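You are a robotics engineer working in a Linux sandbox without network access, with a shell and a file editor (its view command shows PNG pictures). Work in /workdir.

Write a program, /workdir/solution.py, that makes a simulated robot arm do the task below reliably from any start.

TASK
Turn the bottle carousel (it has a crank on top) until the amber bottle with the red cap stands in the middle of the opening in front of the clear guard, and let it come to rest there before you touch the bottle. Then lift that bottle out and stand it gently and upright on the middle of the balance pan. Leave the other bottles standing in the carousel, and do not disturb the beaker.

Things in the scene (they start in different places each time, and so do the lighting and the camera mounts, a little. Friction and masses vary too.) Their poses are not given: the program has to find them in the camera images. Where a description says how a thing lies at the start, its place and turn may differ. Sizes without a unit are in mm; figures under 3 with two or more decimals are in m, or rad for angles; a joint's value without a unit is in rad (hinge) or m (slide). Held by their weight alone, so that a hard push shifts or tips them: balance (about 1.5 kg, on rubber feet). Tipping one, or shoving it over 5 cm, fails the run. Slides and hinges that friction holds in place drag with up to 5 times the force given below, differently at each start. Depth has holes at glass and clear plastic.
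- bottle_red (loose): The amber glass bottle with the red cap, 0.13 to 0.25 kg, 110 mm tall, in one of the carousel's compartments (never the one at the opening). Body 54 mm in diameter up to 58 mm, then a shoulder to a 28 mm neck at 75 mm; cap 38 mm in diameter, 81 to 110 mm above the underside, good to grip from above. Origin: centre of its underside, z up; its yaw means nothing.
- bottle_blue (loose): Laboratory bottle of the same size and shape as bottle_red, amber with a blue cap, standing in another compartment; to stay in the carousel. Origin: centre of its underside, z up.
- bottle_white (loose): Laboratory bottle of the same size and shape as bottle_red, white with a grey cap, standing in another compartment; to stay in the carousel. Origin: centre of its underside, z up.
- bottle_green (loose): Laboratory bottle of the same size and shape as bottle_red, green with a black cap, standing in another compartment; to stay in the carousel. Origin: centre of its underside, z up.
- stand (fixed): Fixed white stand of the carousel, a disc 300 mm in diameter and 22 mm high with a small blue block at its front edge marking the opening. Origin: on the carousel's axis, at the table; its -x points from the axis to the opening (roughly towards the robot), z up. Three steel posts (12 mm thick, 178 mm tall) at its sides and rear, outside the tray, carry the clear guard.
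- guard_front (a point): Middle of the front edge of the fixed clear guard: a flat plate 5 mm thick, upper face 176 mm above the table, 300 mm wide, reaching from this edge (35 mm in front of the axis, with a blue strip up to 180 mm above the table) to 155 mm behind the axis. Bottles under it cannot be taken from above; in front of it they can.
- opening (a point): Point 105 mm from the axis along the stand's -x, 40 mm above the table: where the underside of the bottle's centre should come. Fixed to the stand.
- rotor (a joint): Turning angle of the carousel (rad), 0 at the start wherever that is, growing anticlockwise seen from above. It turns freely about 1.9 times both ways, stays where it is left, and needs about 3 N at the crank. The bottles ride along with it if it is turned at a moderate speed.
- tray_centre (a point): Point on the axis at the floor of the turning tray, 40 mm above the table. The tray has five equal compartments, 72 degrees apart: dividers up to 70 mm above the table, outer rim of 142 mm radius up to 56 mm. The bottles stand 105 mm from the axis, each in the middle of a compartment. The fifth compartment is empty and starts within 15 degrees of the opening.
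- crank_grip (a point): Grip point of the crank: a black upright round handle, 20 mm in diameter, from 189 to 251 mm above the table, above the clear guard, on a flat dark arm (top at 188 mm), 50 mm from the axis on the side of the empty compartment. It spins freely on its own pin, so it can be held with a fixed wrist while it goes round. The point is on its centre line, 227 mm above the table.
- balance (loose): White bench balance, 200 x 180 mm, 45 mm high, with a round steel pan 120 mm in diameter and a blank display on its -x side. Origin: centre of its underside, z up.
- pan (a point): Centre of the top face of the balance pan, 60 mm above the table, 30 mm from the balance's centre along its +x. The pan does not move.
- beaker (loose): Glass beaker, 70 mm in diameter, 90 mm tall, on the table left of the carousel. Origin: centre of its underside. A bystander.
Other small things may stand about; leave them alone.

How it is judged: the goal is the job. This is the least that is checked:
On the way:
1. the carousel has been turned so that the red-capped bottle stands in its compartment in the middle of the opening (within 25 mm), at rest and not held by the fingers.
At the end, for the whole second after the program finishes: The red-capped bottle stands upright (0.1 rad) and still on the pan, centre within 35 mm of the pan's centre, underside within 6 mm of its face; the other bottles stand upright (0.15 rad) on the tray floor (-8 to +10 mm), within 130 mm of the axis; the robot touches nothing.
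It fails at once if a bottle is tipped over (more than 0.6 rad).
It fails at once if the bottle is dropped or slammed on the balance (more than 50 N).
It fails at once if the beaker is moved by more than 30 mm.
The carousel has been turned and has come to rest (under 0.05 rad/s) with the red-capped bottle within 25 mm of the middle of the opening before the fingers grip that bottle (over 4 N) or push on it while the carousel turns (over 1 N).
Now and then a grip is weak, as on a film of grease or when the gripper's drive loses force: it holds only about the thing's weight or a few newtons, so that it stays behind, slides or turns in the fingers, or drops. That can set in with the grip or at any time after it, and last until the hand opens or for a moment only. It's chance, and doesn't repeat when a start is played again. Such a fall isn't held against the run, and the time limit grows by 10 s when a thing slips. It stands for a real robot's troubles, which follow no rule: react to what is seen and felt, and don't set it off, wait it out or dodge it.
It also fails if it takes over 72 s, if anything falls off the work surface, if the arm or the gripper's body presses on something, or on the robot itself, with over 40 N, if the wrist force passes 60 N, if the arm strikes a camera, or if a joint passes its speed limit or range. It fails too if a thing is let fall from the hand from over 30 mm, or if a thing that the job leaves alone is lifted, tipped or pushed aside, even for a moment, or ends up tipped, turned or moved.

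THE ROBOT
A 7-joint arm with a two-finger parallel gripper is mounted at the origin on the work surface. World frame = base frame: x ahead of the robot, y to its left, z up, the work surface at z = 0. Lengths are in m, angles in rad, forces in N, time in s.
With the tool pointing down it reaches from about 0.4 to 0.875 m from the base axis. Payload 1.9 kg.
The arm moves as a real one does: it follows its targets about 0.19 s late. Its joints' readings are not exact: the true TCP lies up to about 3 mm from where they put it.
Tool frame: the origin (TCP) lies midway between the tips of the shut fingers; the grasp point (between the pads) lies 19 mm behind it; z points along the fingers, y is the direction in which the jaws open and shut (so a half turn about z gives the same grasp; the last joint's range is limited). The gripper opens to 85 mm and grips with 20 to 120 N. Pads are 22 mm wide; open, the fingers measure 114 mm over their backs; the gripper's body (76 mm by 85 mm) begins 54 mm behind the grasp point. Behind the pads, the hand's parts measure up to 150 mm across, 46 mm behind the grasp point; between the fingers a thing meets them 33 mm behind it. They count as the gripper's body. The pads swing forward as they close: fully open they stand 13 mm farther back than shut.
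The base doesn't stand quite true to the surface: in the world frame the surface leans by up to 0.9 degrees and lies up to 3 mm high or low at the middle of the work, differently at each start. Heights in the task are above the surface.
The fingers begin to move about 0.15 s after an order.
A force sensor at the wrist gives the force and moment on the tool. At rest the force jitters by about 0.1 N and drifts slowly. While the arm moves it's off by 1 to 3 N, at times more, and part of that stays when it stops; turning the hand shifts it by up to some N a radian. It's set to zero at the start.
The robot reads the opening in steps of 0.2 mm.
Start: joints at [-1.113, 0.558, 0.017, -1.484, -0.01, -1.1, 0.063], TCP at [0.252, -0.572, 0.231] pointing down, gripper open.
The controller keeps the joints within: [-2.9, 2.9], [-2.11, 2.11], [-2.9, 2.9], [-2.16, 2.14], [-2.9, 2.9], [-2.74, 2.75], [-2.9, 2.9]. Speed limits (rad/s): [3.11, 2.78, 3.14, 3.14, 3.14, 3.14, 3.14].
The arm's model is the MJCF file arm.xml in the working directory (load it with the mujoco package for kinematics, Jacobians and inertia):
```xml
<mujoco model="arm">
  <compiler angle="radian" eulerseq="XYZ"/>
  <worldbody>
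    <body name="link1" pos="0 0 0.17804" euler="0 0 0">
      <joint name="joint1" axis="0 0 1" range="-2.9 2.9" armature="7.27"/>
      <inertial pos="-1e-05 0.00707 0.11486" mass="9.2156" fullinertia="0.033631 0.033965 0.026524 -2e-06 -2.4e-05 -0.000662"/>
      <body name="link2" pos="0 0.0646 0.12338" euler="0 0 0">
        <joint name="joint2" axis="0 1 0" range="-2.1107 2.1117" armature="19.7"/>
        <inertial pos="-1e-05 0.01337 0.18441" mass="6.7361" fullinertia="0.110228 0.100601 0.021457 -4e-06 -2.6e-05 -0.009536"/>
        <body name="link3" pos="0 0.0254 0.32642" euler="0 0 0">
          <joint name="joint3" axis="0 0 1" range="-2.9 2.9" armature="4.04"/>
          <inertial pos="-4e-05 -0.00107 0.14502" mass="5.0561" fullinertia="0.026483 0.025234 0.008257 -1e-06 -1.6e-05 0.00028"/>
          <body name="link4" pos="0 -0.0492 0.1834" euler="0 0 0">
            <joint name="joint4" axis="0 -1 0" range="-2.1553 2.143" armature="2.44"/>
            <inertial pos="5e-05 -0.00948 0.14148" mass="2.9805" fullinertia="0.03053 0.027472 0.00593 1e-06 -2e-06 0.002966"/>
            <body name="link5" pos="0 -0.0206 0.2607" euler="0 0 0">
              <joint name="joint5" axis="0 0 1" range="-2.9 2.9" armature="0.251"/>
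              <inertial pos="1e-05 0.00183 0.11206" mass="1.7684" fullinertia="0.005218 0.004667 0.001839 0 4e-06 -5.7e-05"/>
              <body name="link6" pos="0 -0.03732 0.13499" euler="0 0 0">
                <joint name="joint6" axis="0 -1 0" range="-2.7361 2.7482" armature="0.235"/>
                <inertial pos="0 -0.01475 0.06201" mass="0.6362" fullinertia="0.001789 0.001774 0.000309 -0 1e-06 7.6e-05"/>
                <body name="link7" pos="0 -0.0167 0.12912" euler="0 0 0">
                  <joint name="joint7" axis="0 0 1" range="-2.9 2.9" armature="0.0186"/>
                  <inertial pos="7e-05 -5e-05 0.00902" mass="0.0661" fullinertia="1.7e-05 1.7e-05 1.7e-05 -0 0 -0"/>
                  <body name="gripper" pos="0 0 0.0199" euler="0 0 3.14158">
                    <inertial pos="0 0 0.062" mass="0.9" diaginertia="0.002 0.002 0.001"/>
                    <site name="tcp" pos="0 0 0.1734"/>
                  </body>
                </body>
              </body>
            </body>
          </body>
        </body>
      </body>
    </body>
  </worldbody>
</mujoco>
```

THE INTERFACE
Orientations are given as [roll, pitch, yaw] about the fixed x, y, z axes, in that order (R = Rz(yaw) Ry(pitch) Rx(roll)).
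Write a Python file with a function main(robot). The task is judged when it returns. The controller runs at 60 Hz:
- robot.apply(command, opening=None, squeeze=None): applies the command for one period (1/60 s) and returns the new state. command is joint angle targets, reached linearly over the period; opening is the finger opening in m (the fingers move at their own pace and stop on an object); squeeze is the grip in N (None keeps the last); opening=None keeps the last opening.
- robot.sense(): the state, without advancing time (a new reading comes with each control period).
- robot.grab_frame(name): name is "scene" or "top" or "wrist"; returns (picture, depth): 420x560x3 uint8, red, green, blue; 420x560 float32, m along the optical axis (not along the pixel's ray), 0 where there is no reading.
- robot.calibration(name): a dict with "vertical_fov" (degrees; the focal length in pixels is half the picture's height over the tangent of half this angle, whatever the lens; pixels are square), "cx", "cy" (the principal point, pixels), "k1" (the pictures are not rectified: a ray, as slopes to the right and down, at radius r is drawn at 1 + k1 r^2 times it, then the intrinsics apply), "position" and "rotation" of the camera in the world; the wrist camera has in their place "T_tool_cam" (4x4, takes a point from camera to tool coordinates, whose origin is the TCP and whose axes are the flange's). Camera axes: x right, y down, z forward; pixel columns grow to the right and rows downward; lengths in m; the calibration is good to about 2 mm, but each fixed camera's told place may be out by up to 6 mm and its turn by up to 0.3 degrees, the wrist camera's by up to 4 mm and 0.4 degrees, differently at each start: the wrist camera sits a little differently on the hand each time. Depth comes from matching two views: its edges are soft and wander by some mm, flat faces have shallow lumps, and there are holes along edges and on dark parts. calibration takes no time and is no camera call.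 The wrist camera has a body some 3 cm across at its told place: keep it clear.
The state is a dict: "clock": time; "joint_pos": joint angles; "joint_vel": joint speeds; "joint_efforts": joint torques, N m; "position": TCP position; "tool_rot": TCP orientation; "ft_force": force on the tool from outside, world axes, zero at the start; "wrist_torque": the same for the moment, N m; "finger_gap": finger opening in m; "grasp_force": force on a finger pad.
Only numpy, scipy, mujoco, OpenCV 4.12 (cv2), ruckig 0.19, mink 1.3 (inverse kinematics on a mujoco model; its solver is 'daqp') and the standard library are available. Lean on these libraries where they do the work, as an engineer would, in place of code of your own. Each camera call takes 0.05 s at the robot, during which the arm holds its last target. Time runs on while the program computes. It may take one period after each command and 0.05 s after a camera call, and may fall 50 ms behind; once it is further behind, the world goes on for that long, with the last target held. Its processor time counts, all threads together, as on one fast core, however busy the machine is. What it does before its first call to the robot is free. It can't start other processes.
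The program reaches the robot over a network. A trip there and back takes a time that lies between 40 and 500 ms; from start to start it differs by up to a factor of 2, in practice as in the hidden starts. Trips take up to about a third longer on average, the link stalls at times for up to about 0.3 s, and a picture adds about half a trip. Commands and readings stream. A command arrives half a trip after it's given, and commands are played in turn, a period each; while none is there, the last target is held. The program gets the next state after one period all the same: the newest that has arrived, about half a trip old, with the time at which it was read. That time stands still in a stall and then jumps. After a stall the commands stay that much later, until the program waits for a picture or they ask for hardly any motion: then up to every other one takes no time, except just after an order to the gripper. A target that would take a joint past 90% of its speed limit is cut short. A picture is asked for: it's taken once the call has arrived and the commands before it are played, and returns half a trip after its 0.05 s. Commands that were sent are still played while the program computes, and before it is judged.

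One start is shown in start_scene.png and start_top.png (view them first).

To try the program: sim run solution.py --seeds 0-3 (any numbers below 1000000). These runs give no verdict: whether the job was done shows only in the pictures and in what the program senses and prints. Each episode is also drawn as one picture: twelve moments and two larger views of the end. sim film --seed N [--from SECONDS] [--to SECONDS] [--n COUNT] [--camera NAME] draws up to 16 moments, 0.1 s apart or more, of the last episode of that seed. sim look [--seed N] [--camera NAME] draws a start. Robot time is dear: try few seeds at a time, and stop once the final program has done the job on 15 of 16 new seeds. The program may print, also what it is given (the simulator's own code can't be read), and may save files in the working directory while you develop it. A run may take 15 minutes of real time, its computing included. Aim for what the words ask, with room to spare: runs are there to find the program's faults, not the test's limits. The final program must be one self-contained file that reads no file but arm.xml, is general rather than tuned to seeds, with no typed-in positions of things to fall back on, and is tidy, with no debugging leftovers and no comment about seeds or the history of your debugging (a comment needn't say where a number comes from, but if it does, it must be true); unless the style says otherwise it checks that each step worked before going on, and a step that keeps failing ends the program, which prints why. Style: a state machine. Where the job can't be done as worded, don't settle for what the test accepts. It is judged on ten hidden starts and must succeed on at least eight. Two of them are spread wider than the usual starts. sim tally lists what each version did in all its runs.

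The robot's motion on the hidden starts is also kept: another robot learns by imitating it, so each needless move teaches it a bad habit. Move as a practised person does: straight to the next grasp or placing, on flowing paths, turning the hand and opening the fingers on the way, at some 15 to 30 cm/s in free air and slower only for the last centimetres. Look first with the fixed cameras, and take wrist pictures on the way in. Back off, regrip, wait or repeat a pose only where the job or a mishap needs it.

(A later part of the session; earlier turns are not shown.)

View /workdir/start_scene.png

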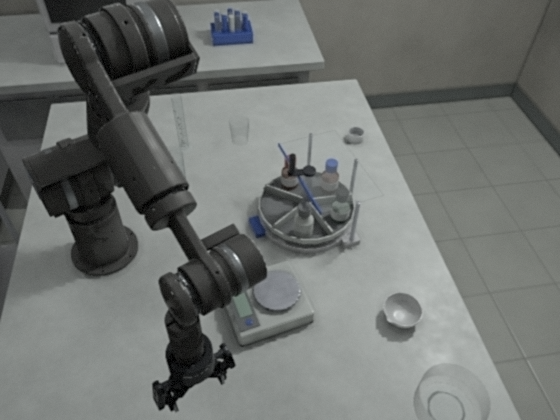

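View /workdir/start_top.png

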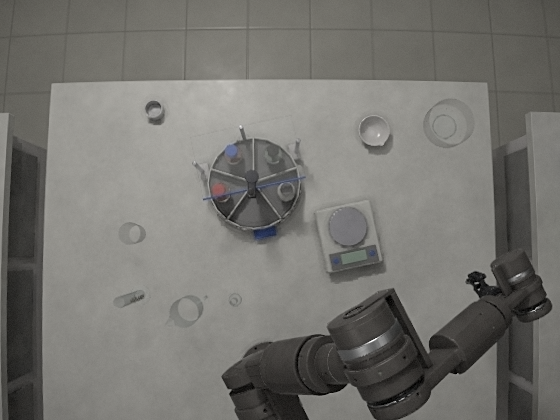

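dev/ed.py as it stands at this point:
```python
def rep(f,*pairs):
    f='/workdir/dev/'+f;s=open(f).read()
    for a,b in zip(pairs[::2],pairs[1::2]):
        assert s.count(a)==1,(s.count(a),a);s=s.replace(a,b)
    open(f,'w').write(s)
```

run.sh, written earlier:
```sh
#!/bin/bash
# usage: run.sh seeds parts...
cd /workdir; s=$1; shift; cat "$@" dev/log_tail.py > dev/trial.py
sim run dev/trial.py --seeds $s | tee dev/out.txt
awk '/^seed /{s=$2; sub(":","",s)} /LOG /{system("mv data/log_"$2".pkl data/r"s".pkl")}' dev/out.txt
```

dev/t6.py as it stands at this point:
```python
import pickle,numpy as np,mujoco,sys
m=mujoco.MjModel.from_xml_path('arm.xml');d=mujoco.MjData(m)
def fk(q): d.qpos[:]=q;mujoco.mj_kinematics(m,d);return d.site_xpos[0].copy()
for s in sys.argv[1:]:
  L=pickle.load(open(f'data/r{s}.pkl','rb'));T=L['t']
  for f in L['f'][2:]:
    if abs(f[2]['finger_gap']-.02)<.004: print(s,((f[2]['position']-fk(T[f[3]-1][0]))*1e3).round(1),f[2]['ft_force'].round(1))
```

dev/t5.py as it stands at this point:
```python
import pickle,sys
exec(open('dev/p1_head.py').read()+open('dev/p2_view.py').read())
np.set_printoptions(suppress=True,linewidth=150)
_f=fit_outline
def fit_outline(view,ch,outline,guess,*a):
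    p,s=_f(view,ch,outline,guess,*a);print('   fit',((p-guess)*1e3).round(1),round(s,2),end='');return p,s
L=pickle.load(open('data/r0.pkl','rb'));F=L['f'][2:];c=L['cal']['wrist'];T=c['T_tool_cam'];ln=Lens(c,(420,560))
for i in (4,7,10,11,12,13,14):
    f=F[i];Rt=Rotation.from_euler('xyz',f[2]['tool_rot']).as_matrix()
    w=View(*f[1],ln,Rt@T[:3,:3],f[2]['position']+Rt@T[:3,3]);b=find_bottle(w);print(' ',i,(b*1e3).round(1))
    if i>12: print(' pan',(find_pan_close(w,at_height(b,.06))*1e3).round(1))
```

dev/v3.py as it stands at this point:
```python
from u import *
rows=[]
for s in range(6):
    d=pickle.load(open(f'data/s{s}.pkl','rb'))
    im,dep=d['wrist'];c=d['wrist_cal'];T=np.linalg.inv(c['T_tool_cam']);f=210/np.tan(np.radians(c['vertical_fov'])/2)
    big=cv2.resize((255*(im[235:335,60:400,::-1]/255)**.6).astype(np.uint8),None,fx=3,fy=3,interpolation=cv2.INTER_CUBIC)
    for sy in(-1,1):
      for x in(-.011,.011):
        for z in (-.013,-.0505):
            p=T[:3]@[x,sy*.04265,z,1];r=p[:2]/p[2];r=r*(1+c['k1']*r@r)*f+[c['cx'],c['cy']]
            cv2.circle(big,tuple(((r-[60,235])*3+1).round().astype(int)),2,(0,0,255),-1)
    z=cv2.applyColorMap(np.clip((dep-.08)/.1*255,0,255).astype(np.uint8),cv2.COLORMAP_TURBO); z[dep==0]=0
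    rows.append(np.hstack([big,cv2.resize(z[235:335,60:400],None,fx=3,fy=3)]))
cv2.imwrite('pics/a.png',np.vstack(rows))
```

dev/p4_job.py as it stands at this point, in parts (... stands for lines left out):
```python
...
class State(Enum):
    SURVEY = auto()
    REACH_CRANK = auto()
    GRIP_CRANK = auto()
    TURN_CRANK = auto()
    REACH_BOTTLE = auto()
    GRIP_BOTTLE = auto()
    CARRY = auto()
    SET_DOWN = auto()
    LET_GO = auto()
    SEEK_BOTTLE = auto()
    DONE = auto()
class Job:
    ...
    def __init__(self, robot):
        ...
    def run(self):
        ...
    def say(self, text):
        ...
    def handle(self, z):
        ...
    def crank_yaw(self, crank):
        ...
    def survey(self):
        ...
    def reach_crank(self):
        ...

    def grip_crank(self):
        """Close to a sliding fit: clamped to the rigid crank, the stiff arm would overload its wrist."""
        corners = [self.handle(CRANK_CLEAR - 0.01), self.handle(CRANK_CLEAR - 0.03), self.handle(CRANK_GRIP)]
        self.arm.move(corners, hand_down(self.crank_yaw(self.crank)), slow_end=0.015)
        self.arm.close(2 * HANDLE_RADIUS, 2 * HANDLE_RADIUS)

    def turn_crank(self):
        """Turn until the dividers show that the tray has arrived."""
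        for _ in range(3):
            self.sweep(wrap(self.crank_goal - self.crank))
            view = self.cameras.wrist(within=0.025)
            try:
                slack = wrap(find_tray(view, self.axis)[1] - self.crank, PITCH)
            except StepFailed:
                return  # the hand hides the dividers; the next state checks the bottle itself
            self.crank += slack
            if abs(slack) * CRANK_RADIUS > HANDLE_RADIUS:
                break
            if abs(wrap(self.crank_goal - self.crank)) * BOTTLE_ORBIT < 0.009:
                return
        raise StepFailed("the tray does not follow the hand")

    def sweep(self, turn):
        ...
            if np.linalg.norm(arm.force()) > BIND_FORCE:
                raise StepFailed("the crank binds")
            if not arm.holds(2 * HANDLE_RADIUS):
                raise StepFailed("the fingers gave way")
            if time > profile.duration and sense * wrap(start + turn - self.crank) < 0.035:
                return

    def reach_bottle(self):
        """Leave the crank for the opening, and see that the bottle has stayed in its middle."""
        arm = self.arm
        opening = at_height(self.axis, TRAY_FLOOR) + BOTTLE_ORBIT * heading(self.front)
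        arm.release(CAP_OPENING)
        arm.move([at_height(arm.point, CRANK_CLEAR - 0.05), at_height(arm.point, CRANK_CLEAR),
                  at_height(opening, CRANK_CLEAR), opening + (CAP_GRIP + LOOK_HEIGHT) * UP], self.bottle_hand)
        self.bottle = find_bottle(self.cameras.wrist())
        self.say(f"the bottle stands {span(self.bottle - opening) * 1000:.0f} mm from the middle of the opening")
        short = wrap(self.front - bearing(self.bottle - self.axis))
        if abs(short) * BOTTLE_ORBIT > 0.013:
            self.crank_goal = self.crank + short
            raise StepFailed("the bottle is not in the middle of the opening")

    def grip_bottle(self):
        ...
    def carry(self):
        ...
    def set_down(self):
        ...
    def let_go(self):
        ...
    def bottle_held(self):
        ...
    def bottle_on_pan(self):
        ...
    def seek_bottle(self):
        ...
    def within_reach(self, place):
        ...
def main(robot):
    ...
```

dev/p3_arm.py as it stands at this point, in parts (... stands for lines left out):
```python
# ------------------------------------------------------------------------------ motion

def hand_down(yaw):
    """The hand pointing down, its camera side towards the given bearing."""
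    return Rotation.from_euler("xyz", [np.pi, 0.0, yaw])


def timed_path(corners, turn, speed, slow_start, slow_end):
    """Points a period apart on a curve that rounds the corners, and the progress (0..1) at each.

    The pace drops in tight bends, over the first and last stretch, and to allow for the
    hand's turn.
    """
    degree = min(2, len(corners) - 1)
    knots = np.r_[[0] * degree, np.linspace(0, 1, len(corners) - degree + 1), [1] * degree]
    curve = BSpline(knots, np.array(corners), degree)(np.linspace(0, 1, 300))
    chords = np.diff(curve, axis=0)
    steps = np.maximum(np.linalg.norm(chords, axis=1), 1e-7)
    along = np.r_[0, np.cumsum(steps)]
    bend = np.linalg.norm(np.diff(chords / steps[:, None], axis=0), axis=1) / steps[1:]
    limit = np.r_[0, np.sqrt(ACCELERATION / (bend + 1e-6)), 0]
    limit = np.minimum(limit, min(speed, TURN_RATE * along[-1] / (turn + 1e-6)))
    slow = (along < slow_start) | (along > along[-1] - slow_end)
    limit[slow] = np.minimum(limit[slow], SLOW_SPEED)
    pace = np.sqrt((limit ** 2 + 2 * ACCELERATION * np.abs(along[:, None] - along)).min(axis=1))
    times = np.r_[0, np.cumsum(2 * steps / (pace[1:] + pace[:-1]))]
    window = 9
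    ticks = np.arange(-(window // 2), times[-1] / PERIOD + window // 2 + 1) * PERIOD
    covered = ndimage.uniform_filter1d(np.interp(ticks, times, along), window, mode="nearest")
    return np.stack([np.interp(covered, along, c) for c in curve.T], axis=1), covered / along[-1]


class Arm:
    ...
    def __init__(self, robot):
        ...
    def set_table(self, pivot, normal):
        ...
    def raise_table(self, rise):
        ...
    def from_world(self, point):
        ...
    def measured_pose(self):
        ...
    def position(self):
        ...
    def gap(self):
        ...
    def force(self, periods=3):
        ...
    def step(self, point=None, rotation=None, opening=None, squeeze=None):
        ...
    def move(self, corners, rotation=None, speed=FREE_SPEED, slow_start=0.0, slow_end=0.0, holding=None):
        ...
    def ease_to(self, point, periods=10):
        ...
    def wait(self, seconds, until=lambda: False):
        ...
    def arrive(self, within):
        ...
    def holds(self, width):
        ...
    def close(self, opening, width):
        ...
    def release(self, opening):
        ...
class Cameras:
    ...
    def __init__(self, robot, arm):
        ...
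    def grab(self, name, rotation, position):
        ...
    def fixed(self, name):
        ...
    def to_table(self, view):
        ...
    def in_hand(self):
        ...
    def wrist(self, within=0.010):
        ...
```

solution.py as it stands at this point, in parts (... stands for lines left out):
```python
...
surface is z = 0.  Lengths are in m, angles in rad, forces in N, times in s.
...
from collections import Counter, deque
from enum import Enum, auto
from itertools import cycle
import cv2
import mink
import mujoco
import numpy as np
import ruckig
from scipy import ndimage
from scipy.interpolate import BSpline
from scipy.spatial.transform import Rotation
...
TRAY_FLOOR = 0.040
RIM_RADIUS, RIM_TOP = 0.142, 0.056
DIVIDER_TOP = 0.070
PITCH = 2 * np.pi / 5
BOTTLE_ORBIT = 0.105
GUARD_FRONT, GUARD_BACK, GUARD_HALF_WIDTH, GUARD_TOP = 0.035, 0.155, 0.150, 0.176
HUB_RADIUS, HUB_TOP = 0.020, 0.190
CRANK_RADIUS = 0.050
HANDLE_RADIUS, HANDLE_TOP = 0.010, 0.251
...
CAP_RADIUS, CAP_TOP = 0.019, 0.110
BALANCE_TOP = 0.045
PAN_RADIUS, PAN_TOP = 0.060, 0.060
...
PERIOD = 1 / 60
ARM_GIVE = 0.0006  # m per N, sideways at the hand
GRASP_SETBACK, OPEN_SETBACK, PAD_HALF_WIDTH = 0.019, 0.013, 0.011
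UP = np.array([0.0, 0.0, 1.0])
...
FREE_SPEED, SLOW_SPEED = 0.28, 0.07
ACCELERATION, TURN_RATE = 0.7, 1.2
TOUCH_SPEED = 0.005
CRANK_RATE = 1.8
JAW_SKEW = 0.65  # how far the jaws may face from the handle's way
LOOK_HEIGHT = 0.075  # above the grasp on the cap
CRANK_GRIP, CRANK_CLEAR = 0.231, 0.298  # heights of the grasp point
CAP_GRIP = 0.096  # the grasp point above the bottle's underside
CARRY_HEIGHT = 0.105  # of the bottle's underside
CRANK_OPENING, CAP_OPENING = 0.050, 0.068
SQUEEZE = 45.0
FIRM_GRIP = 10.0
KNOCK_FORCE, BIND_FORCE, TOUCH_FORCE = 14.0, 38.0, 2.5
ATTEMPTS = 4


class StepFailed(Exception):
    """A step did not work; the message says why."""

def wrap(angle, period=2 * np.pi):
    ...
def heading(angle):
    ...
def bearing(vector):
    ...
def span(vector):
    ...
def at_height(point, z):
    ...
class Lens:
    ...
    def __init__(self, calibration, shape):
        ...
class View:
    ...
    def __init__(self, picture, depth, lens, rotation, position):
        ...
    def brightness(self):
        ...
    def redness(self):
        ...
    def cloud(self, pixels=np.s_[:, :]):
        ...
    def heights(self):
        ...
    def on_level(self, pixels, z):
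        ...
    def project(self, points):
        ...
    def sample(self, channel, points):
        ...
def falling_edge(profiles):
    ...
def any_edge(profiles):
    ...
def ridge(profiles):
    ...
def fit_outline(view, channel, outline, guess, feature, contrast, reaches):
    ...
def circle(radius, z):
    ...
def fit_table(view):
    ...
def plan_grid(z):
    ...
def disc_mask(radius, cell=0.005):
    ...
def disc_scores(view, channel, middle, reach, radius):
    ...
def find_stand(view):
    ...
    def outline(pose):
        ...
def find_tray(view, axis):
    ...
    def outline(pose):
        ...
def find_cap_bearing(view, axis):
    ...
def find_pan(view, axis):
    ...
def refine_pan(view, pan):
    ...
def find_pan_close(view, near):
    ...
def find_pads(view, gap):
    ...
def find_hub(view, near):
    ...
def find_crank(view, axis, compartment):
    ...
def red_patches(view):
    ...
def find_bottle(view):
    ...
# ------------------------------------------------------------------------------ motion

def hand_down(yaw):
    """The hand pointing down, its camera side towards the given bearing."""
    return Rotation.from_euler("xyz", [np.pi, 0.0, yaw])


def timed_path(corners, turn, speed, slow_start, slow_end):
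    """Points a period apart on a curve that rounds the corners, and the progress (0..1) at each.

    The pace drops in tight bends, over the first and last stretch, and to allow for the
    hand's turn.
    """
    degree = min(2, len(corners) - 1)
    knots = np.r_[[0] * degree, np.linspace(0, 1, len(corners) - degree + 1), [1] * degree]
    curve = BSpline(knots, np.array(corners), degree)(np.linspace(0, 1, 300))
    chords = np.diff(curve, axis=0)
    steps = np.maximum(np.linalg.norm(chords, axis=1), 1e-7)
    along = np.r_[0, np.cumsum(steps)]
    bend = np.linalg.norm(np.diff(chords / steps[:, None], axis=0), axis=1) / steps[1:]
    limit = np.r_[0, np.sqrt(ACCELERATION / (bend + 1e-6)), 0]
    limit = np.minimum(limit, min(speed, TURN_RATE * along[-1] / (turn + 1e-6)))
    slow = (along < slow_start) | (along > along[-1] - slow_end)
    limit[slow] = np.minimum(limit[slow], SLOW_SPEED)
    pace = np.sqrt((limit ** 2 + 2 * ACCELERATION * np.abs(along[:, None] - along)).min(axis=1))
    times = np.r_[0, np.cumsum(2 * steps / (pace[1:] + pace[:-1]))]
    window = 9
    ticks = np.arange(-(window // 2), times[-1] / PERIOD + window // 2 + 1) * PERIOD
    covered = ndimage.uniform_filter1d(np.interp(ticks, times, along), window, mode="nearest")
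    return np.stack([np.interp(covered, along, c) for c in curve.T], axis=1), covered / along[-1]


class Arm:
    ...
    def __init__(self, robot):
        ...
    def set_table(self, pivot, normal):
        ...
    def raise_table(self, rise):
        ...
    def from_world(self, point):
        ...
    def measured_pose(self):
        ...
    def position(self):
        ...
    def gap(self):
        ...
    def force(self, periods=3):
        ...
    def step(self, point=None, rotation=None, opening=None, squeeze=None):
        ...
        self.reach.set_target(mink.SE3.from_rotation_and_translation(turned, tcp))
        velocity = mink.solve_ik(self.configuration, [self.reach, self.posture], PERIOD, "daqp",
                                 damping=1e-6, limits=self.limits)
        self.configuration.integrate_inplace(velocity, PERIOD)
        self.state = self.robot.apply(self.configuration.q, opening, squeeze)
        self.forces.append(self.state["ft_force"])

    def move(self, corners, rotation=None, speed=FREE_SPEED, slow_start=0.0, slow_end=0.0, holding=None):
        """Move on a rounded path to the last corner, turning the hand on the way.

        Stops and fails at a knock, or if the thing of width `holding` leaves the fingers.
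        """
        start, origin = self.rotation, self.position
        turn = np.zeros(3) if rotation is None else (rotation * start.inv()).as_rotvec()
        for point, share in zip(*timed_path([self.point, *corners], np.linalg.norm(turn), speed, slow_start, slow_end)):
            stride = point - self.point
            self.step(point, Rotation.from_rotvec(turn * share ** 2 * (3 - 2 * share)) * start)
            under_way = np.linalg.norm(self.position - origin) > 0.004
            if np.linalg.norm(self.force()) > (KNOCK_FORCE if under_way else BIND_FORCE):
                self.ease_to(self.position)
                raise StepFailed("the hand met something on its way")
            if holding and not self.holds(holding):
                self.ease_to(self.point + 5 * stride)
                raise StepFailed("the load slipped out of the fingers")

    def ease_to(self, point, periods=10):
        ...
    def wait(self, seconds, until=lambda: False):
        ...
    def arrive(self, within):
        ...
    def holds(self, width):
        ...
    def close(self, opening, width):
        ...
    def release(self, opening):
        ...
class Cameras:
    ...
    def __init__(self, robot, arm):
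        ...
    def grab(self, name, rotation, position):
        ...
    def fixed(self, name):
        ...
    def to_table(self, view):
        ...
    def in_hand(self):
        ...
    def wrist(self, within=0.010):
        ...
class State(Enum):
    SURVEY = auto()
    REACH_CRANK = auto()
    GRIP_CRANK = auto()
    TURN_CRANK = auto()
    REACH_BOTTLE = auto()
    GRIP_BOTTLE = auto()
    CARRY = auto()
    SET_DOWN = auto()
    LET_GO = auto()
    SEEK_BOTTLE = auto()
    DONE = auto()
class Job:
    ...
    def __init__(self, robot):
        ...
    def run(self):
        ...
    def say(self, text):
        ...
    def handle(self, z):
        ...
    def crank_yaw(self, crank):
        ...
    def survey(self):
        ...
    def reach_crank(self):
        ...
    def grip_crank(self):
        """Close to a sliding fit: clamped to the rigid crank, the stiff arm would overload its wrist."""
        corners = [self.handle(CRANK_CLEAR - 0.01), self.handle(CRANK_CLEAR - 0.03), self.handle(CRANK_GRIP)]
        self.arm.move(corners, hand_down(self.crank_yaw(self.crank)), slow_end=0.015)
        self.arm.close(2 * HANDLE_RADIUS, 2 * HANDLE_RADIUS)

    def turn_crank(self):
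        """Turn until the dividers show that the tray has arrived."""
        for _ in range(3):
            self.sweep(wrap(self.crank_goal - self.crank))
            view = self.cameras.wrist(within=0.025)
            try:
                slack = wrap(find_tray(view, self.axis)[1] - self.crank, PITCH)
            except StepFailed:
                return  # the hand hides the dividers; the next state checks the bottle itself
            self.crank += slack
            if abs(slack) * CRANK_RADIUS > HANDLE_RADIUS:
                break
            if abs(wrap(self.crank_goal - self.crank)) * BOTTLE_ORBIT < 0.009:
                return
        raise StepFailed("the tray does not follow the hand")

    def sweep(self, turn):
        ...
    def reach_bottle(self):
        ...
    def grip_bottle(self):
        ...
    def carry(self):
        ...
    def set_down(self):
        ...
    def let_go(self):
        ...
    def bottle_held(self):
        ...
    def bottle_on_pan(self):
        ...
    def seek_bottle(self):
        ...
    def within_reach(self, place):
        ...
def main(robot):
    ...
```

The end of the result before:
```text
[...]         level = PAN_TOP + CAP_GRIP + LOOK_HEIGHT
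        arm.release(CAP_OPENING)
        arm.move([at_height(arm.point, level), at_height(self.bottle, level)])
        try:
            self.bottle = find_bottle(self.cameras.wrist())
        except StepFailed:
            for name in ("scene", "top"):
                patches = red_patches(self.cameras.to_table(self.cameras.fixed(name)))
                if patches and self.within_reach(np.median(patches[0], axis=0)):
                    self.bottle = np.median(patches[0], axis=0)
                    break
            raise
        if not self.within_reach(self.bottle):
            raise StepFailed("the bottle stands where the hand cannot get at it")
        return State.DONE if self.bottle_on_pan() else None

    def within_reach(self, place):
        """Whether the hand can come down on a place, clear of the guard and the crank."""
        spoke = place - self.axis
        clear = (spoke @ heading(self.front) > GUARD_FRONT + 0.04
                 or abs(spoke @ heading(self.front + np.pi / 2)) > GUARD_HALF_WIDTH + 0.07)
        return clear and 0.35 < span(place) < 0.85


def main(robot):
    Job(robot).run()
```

```bash
cd /workdir; python3 - <<'E'
import pickle,numpy as np
for s in range(11):
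    T=pickle.load(open(f'data/r{s}.pkl','rb'))['t'];print(s,max(np.linalg.norm(x[3]['ft_force']) for x in T if x[3]['finger_gap']>.048).round(1),end='; ')
E
cd dev; python3 - <<'E'
from ed import rep
rep('p3_arm.py','turn, speed, slow_start','turn, slow_start','min(speed,','min(FREE_SPEED,','speed=FREE_SPEED, ','','norm(turn), speed, ','norm(turn), ',
'            under_way = ','            # A grip presses its load onto the support until the hand has begun to move.\n            under_way = ')
rep('p4_job.py','the hand hides the dividers;','the dividers do not show;','would overload its wrist','would strain its wrist')
rep('p1_head.py','14.0, 38.0','16.0, 40.0')
E
cd ..; cat dev/p[1234]_*.py > solution.py; python3 -m py_compile solution.py; wc -l solution.py; sim run solution.py --seeds 100-107
```

```text
0 5.8; 1 4.4; 2 3.1; 3 3.4; 4 4.3; 5 3.7; 6 4.7; 7 4.0; 8 5.7; 9 4.6; 10 3.8; 843 solution.py
seed 100: ran (18.92 s, 0.07 s of it while the program computed)
  peaks (forces smoothed over 0.04 s; joint_speed as a share of its limit): {'wrist_N': 26.02, 'joint_speed': 0.51}
  printed:
      0.4 s  the carousel has to turn -155 degrees
     10.7 s  the bottle stands 4 mm from the middle of the opening
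     17.6 s  done: the bottle stands 2 mm from the middle of the pan
seed 101: ran (23.37 s, 0.07 s of it while the program computed)
  peaks (forces smoothed over 0.04 s; joint_speed as a share of its limit): {'wrist_N': 20.02, 'joint_speed': 0.56}
  printed:
      0.3 s  the carousel has to turn -140 degrees
      8.8 s  TURN_CRANK failed: the tray does not follow the hand
     15.5 s  the bottle stands 1 mm from the middle of the opening
     22.0 s  done: the bottle stands 1 mm from the middle of the pan
seed 102: ran (17.53 s, 0.07 s of it while the program computed)
  peaks (forces smoothed over 0.04 s; joint_speed as a share of its limit): {'wrist_N': 13.49, 'joint_speed': 0.18}
  printed:
      0.3 s  the carousel has to turn 69 degrees
      8.7 s  the bottle stands 2 mm from the middle of the opening
     16.2 s  done: the bottle stands 3 mm from the middle of the pan
seed 103: ran (19.44 s, 0.07 s of it while the program computed)
  peaks (forces smoothed over 0.04 s; joint_speed as a share of its limit): {'wrist_N': 18.4, 'joint_speed': 0.56}
  printed:
      0.3 s  the carousel has to turn 140 degrees
     10.7 s  the bottle stands 2 mm from the middle of the opening
     18.1 s  done: the bottle stands 3 mm from the middle of the pan
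seed 104: ran (22.27 s, 0.06 s of it while the program computed)
  peaks (forces smoothed over 0.04 s; joint_speed as a share of its limit): {'wrist_N': 16.96, 'joint_speed': 0.21}
  printed:
      0.3 s  the carousel has to turn -62 degrees
      8.1 s  TURN_CRANK failed: the tray does not follow the hand
     14.1 s  the bottle stands 12 mm from the middle of the opening
     20.9 s  done: the bottle stands 2 mm from the middle of the pan
seed 105: ran (19.11 s, 0.06 s of it while the program computed)
  peaks (forces smoothed over 0.04 s; joint_speed as a share of its limit): {'wrist_N': 20.27, 'joint_speed': 0.57}
  printed:
      0.3 s  the carousel has to turn 143 degrees
     10.4 s  the bottle stands 2 mm from the middle of the opening
     17.8 s  done: the bottle stands 2 mm from the middle of the pan
seed 106: ran (24.53 s, 0.07 s of it while the program computed)
  peaks (forces smoothed over 0.04 s; joint_speed as a share of its limit): {'wrist_N': 24.2, 'joint_speed': 0.59}
  printed:
      0.3 s  the carousel has to turn 154 degrees
      9.5 s  TURN_CRANK failed: the tray does not follow the hand
     16.1 s  the bottle stands 0 mm from the middle of the opening
     23.2 s  done: the bottle stands 1 mm from the middle of the pan
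seed 107: ran (17.5 s, 0.07 s of it while the program computed)
  peaks (forces smoothed over 0.04 s; joint_speed as a share of its limit): {'wrist_N': 26.11, 'joint_speed': 0.56}
  printed:
      0.3 s  the carousel has to turn -158 degrees
      9.8 s  the bottle stands 8 mm from the middle of the opening
     16.2 s  done: the bottle stands 2 mm from the middle of the pan
seed 100 drawn, picture: /workdir/pics/film_36_100.png
seed 101 drawn, picture: /workdir/pics/film_36_101.png
seed 102 drawn, picture: /workdir/pics/film_36_102.png
seed 103 drawn, picture: /workdir/pics/film_36_103.png
seed 104 drawn, picture: /workdir/pics/film_36_104.png
seed 105 drawn, picture: /workdir/pics/film_36_105.png
seed 106 drawn, picture: /workdir/pics/film_36_106.png
seed 107 drawn, picture: /workdir/pics/film_36_107.png
8 run
```

```bash
cd /workdir; cat > dev/spy.py <<'E'

_sw=Job.sweep
def sweep(self,turn):
    self.say(f'sweep {np.degrees(turn):.1f}');_sw(self,turn);a=self.arm
    self.say(f'  hand-goal {np.degrees(wrap(self.crank-self.crank_goal)):.1f} cmd-goal {np.degrees(wrap(bearing(a.point-self.axis)-self.crank_goal)):.1f} r {span(a.position-self.axis):.4f} F {a.force().round(1)}')
Job.sweep=sweep
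E
for s in 101 104 106; do dev/run.sh $s dev/p[1234]_*.py dev/spy.py; done; python3 dev/plot.py 104 3 10
python3 - <<'E'
import pickle,cv2,numpy as np
cv2.imwrite('pics/a.png',np.vstack([np.hstack([f[1][0][:380,40:520,::-1] for f in pickle.load(open(f'data/r{s}.pkl','rb'))['f'][2:6]]) for s in (101,104,106)]))
E
```

View /workdir/pics/a.png

View /workdir/pics/p.png

```text
seed 101: ran (23.43 s, 0.13 s of it while the program computed)
  peaks (forces smoothed over 0.04 s; joint_speed as a share of its limit): {'wrist_N': 20.02, 'joint_speed': 0.56}
  printed:
      0.3 s  the carousel has to turn -140 degrees
      4.9 s  sweep -140.1
      7.2 s    hand-goal 1.8 cmd-goal -4.2 r 0.0455 F [-6.   1.4  5.4]
      7.3 s  sweep -5.4
      7.9 s    hand-goal 0.9 cmd-goal -4.6 r 0.0454 F [-6.9  1.9  3.9]
      8.0 s  sweep -5.4
      8.6 s    hand-goal 0.9 cmd-goal -4.6 r 0.0454 F [-6.9  1.9  4. ]
      8.8 s  TURN_CRANK failed: the tray does not follow the hand
     11.8 s  sweep -5.6
     13.1 s    hand-goal 1.9 cmd-goal -4.2 r 0.0483 F [-7.   2.4 -0.9]
     15.5 s  the bottle stands 1 mm from the middle of the opening
     22.0 s  done: the bottle stands 1 mm from the middle of the pan
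    LOG 1799217365196222744
seed 101 drawn, picture: /workdir/pics/film_37_101.png
1 run
seed 104: ran (22.33 s, 0.12 s of it while the program computed)
  peaks (forces smoothed over 0.04 s; joint_speed as a share of its limit): {'wrist_N': 16.96, 'joint_speed': 0.21}
  printed:
      0.3 s  the carousel has to turn -62 degrees
      5.0 s  sweep -62.0
      6.5 s    hand-goal 2.0 cmd-goal -4.3 r 0.0466 F [-4.9 -4.2  6.5]
      6.6 s  sweep -5.7
      7.2 s    hand-goal 1.3 cmd-goal -4.8 r 0.0467 F [-5.3 -4.6  4.8]
      7.4 s  sweep -5.6
      8.0 s    hand-goal 1.3 cmd-goal -4.9 r 0.0467 F [-5.3 -4.7  4.7]
      8.1 s  TURN_CRANK failed: the tray does not follow the hand
     10.6 s  sweep -5.4
     11.9 s    hand-goal 2.0 cmd-goal -4.2 r 0.0498 F [-6.1 -5.   1. ]
     14.1 s  the bottle stands 12 mm from the middle of the opening
     20.9 s  done: the bottle stands 2 mm from the middle of the pan
    LOG 1799217387862487976
seed 104 drawn, picture: /workdir/pics/film_38_104.png
1 run
seed 106: ran (24.62 s, 0.12 s of it while the program computed)
  peaks (forces smoothed over 0.04 s; joint_speed as a share of its limit): {'wrist_N': 24.43, 'joint_speed': 0.59}
  printed:
      0.3 s  the carousel has to turn 154 degrees
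      5.5 s  sweep 153.8
      7.8 s    hand-goal -1.7 cmd-goal 6.1 r 0.0454 F [-8.5 -4.2  8.9]
      8.0 s  sweep 6.0
      8.6 s    hand-goal 0.7 cmd-goal 6.8 r 0.0452 F [-9.4 -4.6  8. ]
      8.7 s  sweep 5.6
      9.3 s    hand-goal 0.7 cmd-goal 6.8 r 0.0452 F [-9.4 -4.5  7.9]
      9.5 s  TURN_CRANK failed: the tray does not follow the hand
     12.3 s  sweep 5.9
     13.7 s    hand-goal -2.0 cmd-goal 5.6 r 0.0489 F [-10.2  -4.4   1.9]
     16.1 s  the bottle stands 1 mm from the middle of the opening
     23.2 s  done: the bottle stands 2 mm from the middle of the pan
    LOG 1799217412413747427
seed 106 drawn, picture: /workdir/pics/film_39_106.png
1 run
lag 16
```

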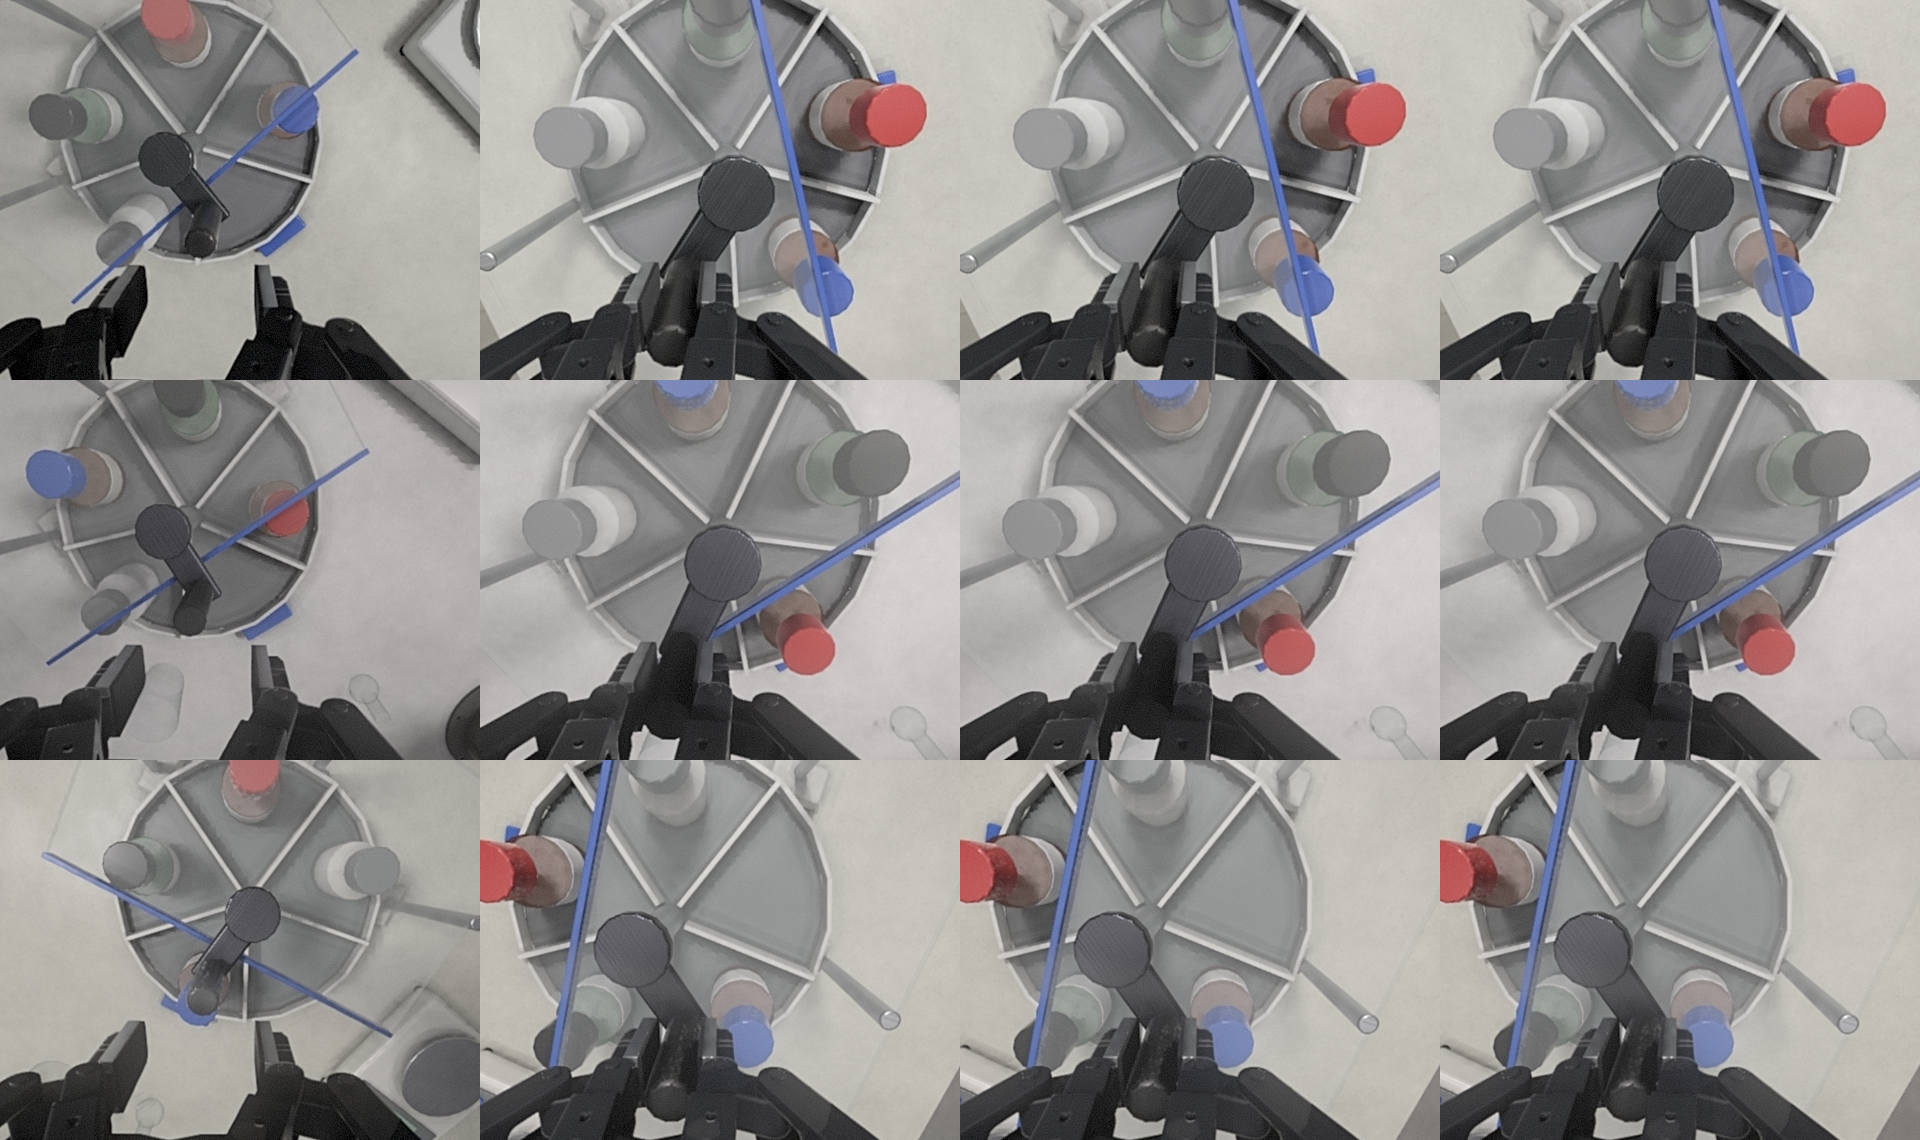

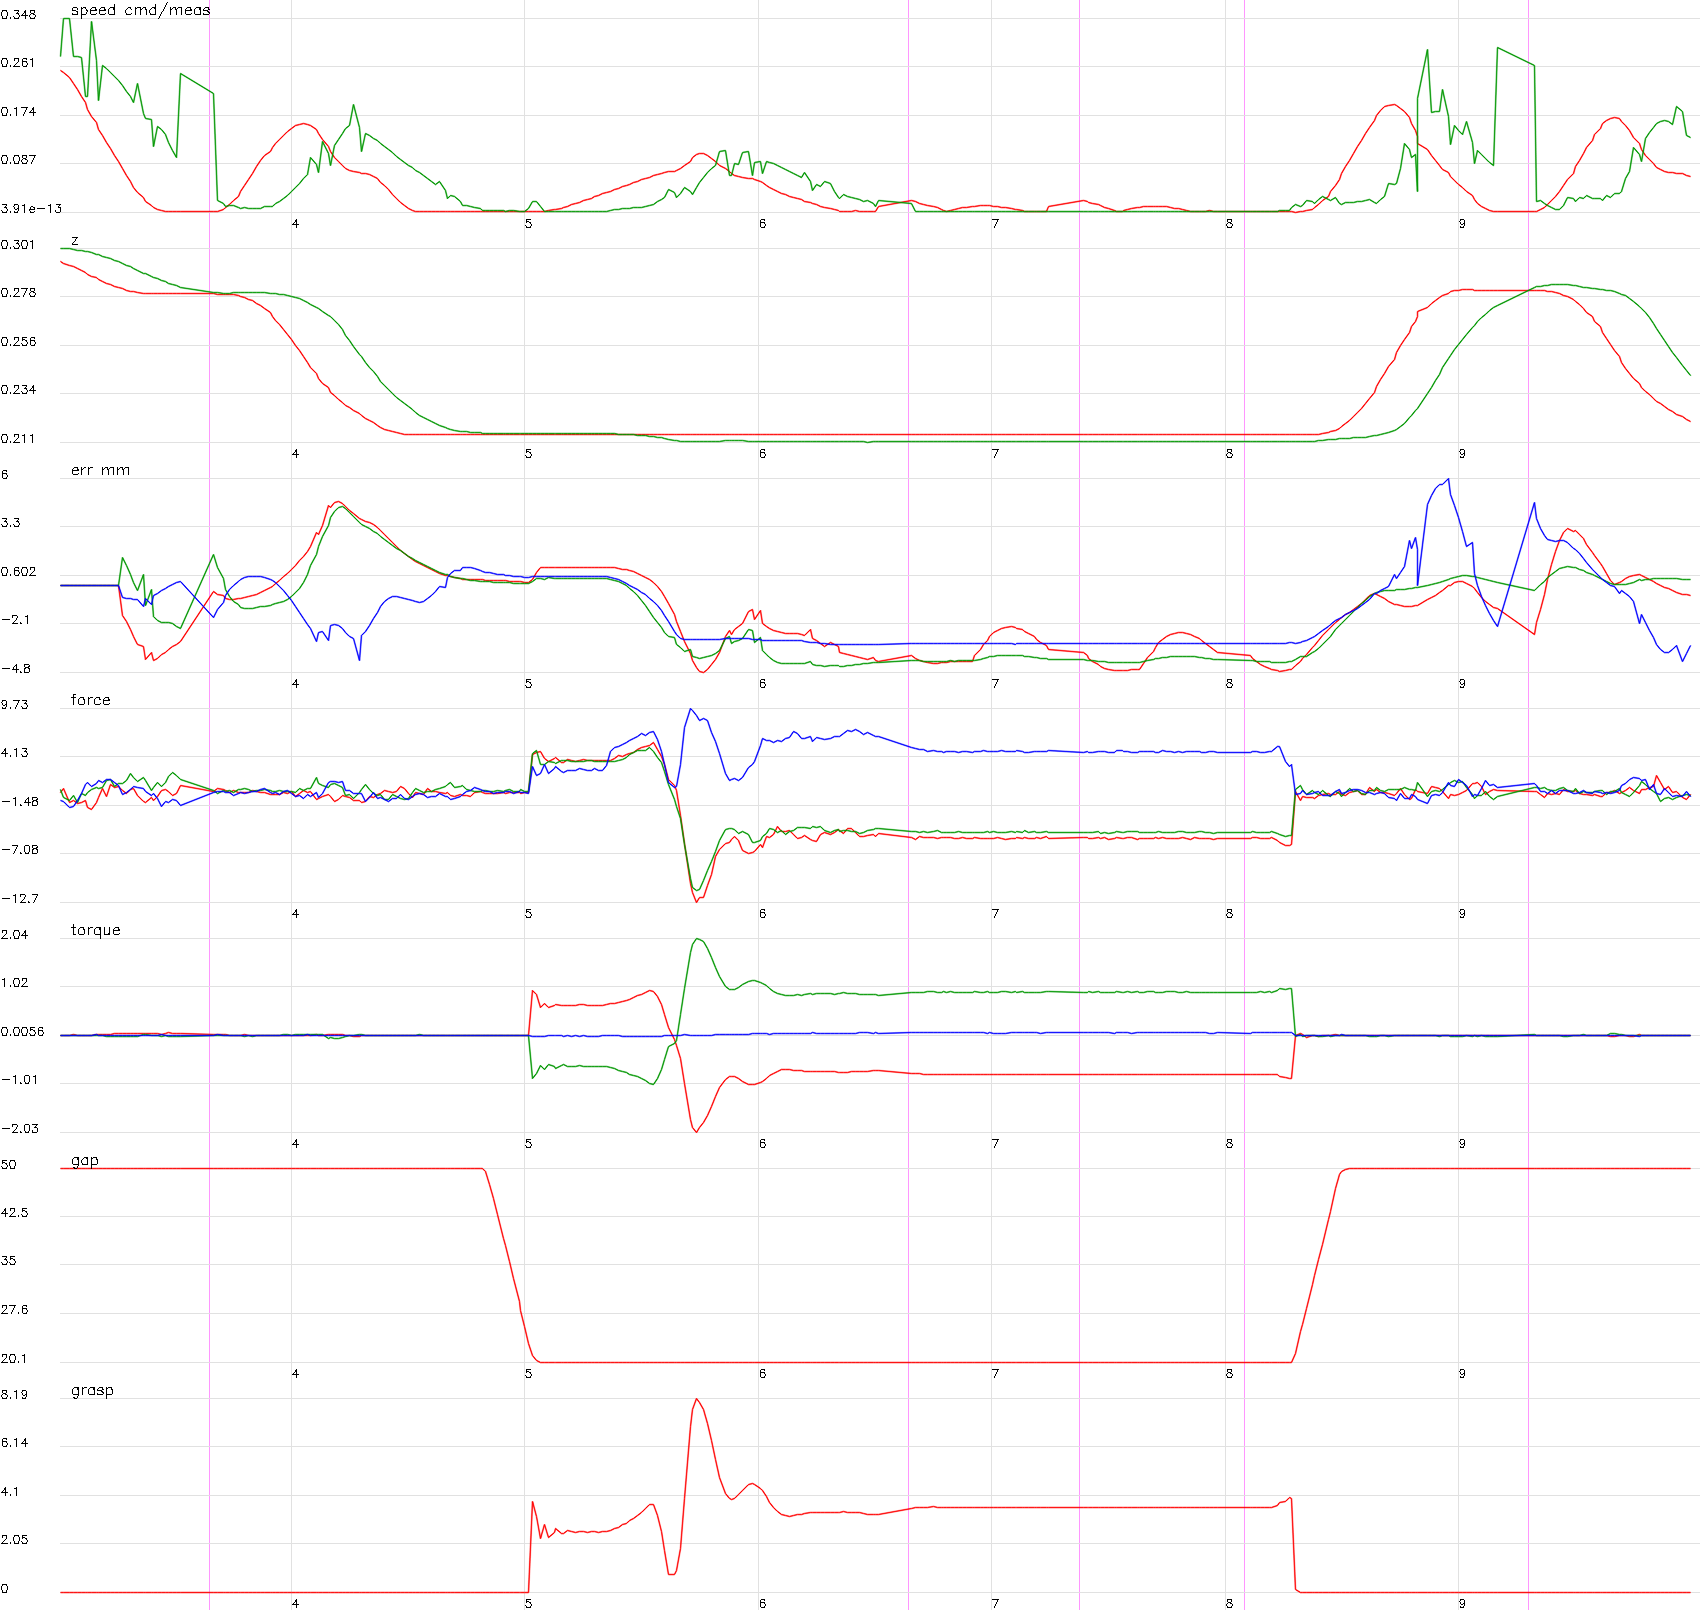

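```bash
cd /workdir/dev; python3 - <<'E'
from ed import rep
s=open('p4_job.py').read();a=s.index('    def turn_crank');b=s.index('    def reach_bottle')
s=s[:a]+'''    def held_crank(self):
        """The crank's bearing as the arm feels it: where the handle's circle runs between the jaws."""
        point, rotation = self.arm.measured_pose()
        yaw = yaw_of(rotation)
        aside = (point - self.axis) @ heading(yaw + np.pi / 2)
        return yaw + np.pi - np.arcsin(np.clip(aside / CRANK_RADIUS, -1, 1))

    def turn_crank(self):
        """Turn until the dividers show that the tray has arrived."""
        slack = 0.0  # the crank's bearing as seen, less the bearing as felt
        for _ in range(3):
            self.sweep(self.crank_goal - slack)
            view = self.cameras.wrist(within=0.025)
            self.crank = self.held_crank()
            try:
                slack = wrap(find_tray(view, self.axis)[1] - self.crank, PITCH)
            except StepFailed:
                return  # the dividers do not show; the next state checks the bottle itself
            self.crank += slack
            if abs(slack) * CRANK_RADIUS > HANDLE_RADIUS:
                break
            if abs(wrap(self.crank_goal - self.crank)) * BOTTLE_ORBIT < 0.008:
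                return
        raise StepFailed("the tray does not follow the hand")

    def sweep(self, goal):
        """Take the handle round to a bearing, aiming ahead by as much as its drag holds the arm back."""
        arm, start = self.arm, self.held_crank()
        turn = wrap(goal - start)
        centre = at_height(self.axis, CRANK_GRIP)
        lead = arm.point - centre - CRANK_RADIUS * heading(start)
        first_yaw = yaw_of(arm.rotation)
        swing = wrap(self.crank_yaw(goal) - first_yaw)
        request, profile = ruckig.InputParameter(1), ruckig.Trajectory(1)
        request.target_position = [turn]
        request.max_velocity, request.max_acceleration, request.max_jerk = [CRANK_RATE], [3.0], [15.0]
        ruckig.Ruckig(1).calculate(request, profile)
        for time in np.arange(PERIOD, profile.duration + 1.0, PERIOD):
            angle = profile.at_time(time)[0][0]
            yaw = first_yaw + swing * angle / turn
            push = np.sign(turn) * heading(yaw - np.pi / 2)
            if time < profile.duration:
                drag = np.clip(-arm.force() @ push, 0, 14)
                lead += (ARM_GIVE * drag * push - lead) * PERIOD / 0.25
            elif time > profile.duration + 0.3:
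                lead += 0.008 * PERIOD * push  # still short: ease on
            arm.step(centre + CRANK_RADIUS * heading(start + angle) + lead, hand_down(yaw))
            self.crank = self.held_crank()
            if np.linalg.norm(arm.force()) > BIND_FORCE:
                raise StepFailed("the crank binds")
            if not arm.holds(2 * HANDLE_RADIUS):
                raise StepFailed("the fingers gave way")
            if time > profile.duration and np.sign(turn) * wrap(goal - self.crank) < 0.035:
                return

'''+s[b:]
open('p4_job.py','w').write(s)
rep('p1_head.py','0.0006','0.0007')
rep('p3_arm.py','def timed_path','''def yaw_of(rotation):
    return rotation.as_euler("xyz")[2]


def timed_path''')
E
cd ..; cat > dev/spy.py <<'E'

_sw=Job.sweep;_tc=Job.turn_crank
def sweep(self,g):
    self.say('sweep');_sw(self,g);a=self.arm
    self.say(f'  felt-goal {np.degrees(wrap(self.crank-self.crank_goal)):.1f} r {span(a.position-self.axis):.4f} F {a.force().round(1)}')
def tc(self):
    _tc(self);self.say(f'  seen-goal {np.degrees(wrap(self.crank-self.crank_goal)):.1f} felt {np.degrees(wrap(self.held_crank()-self.crank_goal)):.1f}')
Job.sweep=sweep;Job.turn_crank=tc
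_gb=Job.grip_bottle
def gb(self): self.say(f'orbit {span(self.bottle-self.axis):.4f} at {self.bottle.round(3)}');_gb(self)
Job.grip_bottle=gb
E
for s in 1-2 104 106; do dev/run.sh $s dev/p[1234]_*.py dev/spy.py | grep -v -e LOG -e drawn; done
```

```text
seed 1: ran (18.52 s, 0.07 s of it while the program computed)
  peaks (forces smoothed over 0.04 s; joint_speed as a share of its limit): {'wrist_N': 34.61, 'joint_speed': 0.55}
  printed:
      0.4 s  the carousel has to turn -140 degrees
      5.5 s  sweep
      7.7 s    felt-goal 0.9 r 0.0522 F [-14.2  -1.2  15.1]
      7.9 s    seen-goal -0.3 felt -2.3
     10.3 s  the bottle stands 1 mm from the middle of the opening
     10.3 s  orbit 0.1040 at [0.508 0.115 0.039]
     17.2 s  done: the bottle stands 1 mm from the middle of the pan
seed 2: ran (19.03 s, 0.07 s of it while the program computed)
  peaks (forces smoothed over 0.04 s; joint_speed as a share of its limit): {'wrist_N': 14.99, 'joint_speed': 0.5}
  printed:
      0.4 s  the carousel has to turn -130 degrees
      5.4 s  sweep
      7.5 s    felt-goal 1.6 r 0.0496 F [-3.8  1.5 -4.1]
      7.7 s    seen-goal -1.2 felt -2.0
     10.1 s  the bottle stands 4 mm from the middle of the opening
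     10.1 s  orbit 0.1045 at [0.486 0.133 0.041]
     17.7 s  done: the bottle stands 3 mm from the middle of the pan
2 run
seed 104: ran (17.04 s, 0.06 s of it while the program computed)
  peaks (forces smoothed over 0.04 s; joint_speed as a share of its limit): {'wrist_N': 17.13, 'joint_speed': 0.21}
  printed:
      0.3 s  the carousel has to turn -62 degrees
      5.0 s  sweep
      6.6 s    felt-goal 2.0 r 0.0488 F [-5.  -4.6  6. ]
      6.8 s    seen-goal 4.1 felt 1.9
      8.8 s  the bottle stands 15 mm from the middle of the opening
      8.8 s  orbit 0.0919 at [0.47  0.103 0.039]
     15.7 s  done: the bottle stands 1 mm from the middle of the pan
1 run
seed 106: ran (22.87 s, 0.11 s of it while the program computed)
  peaks (forces smoothed over 0.04 s; joint_speed as a share of its limit): {'wrist_N': 29.54, 'joint_speed': 0.59}
  printed:
      0.3 s  the carousel has to turn 154 degrees
      5.5 s  sweep
      7.8 s    felt-goal -1.9 r 0.0503 F [-8.7 -4.5  8.8]
      8.0 s    seen-goal -2.4 felt 0.1
     10.3 s  the bottle stands 4 mm from the middle of the opening
     10.3 s  orbit 0.1027 at [0.466 0.126 0.039]
     12.7 s  CARRY failed: the load slipped out of the fingers
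     14.2 s  orbit 0.1071 at [0.462 0.124 0.039]
     21.5 s  done: the bottle stands 2 mm from the middle of the pan
1 run
```

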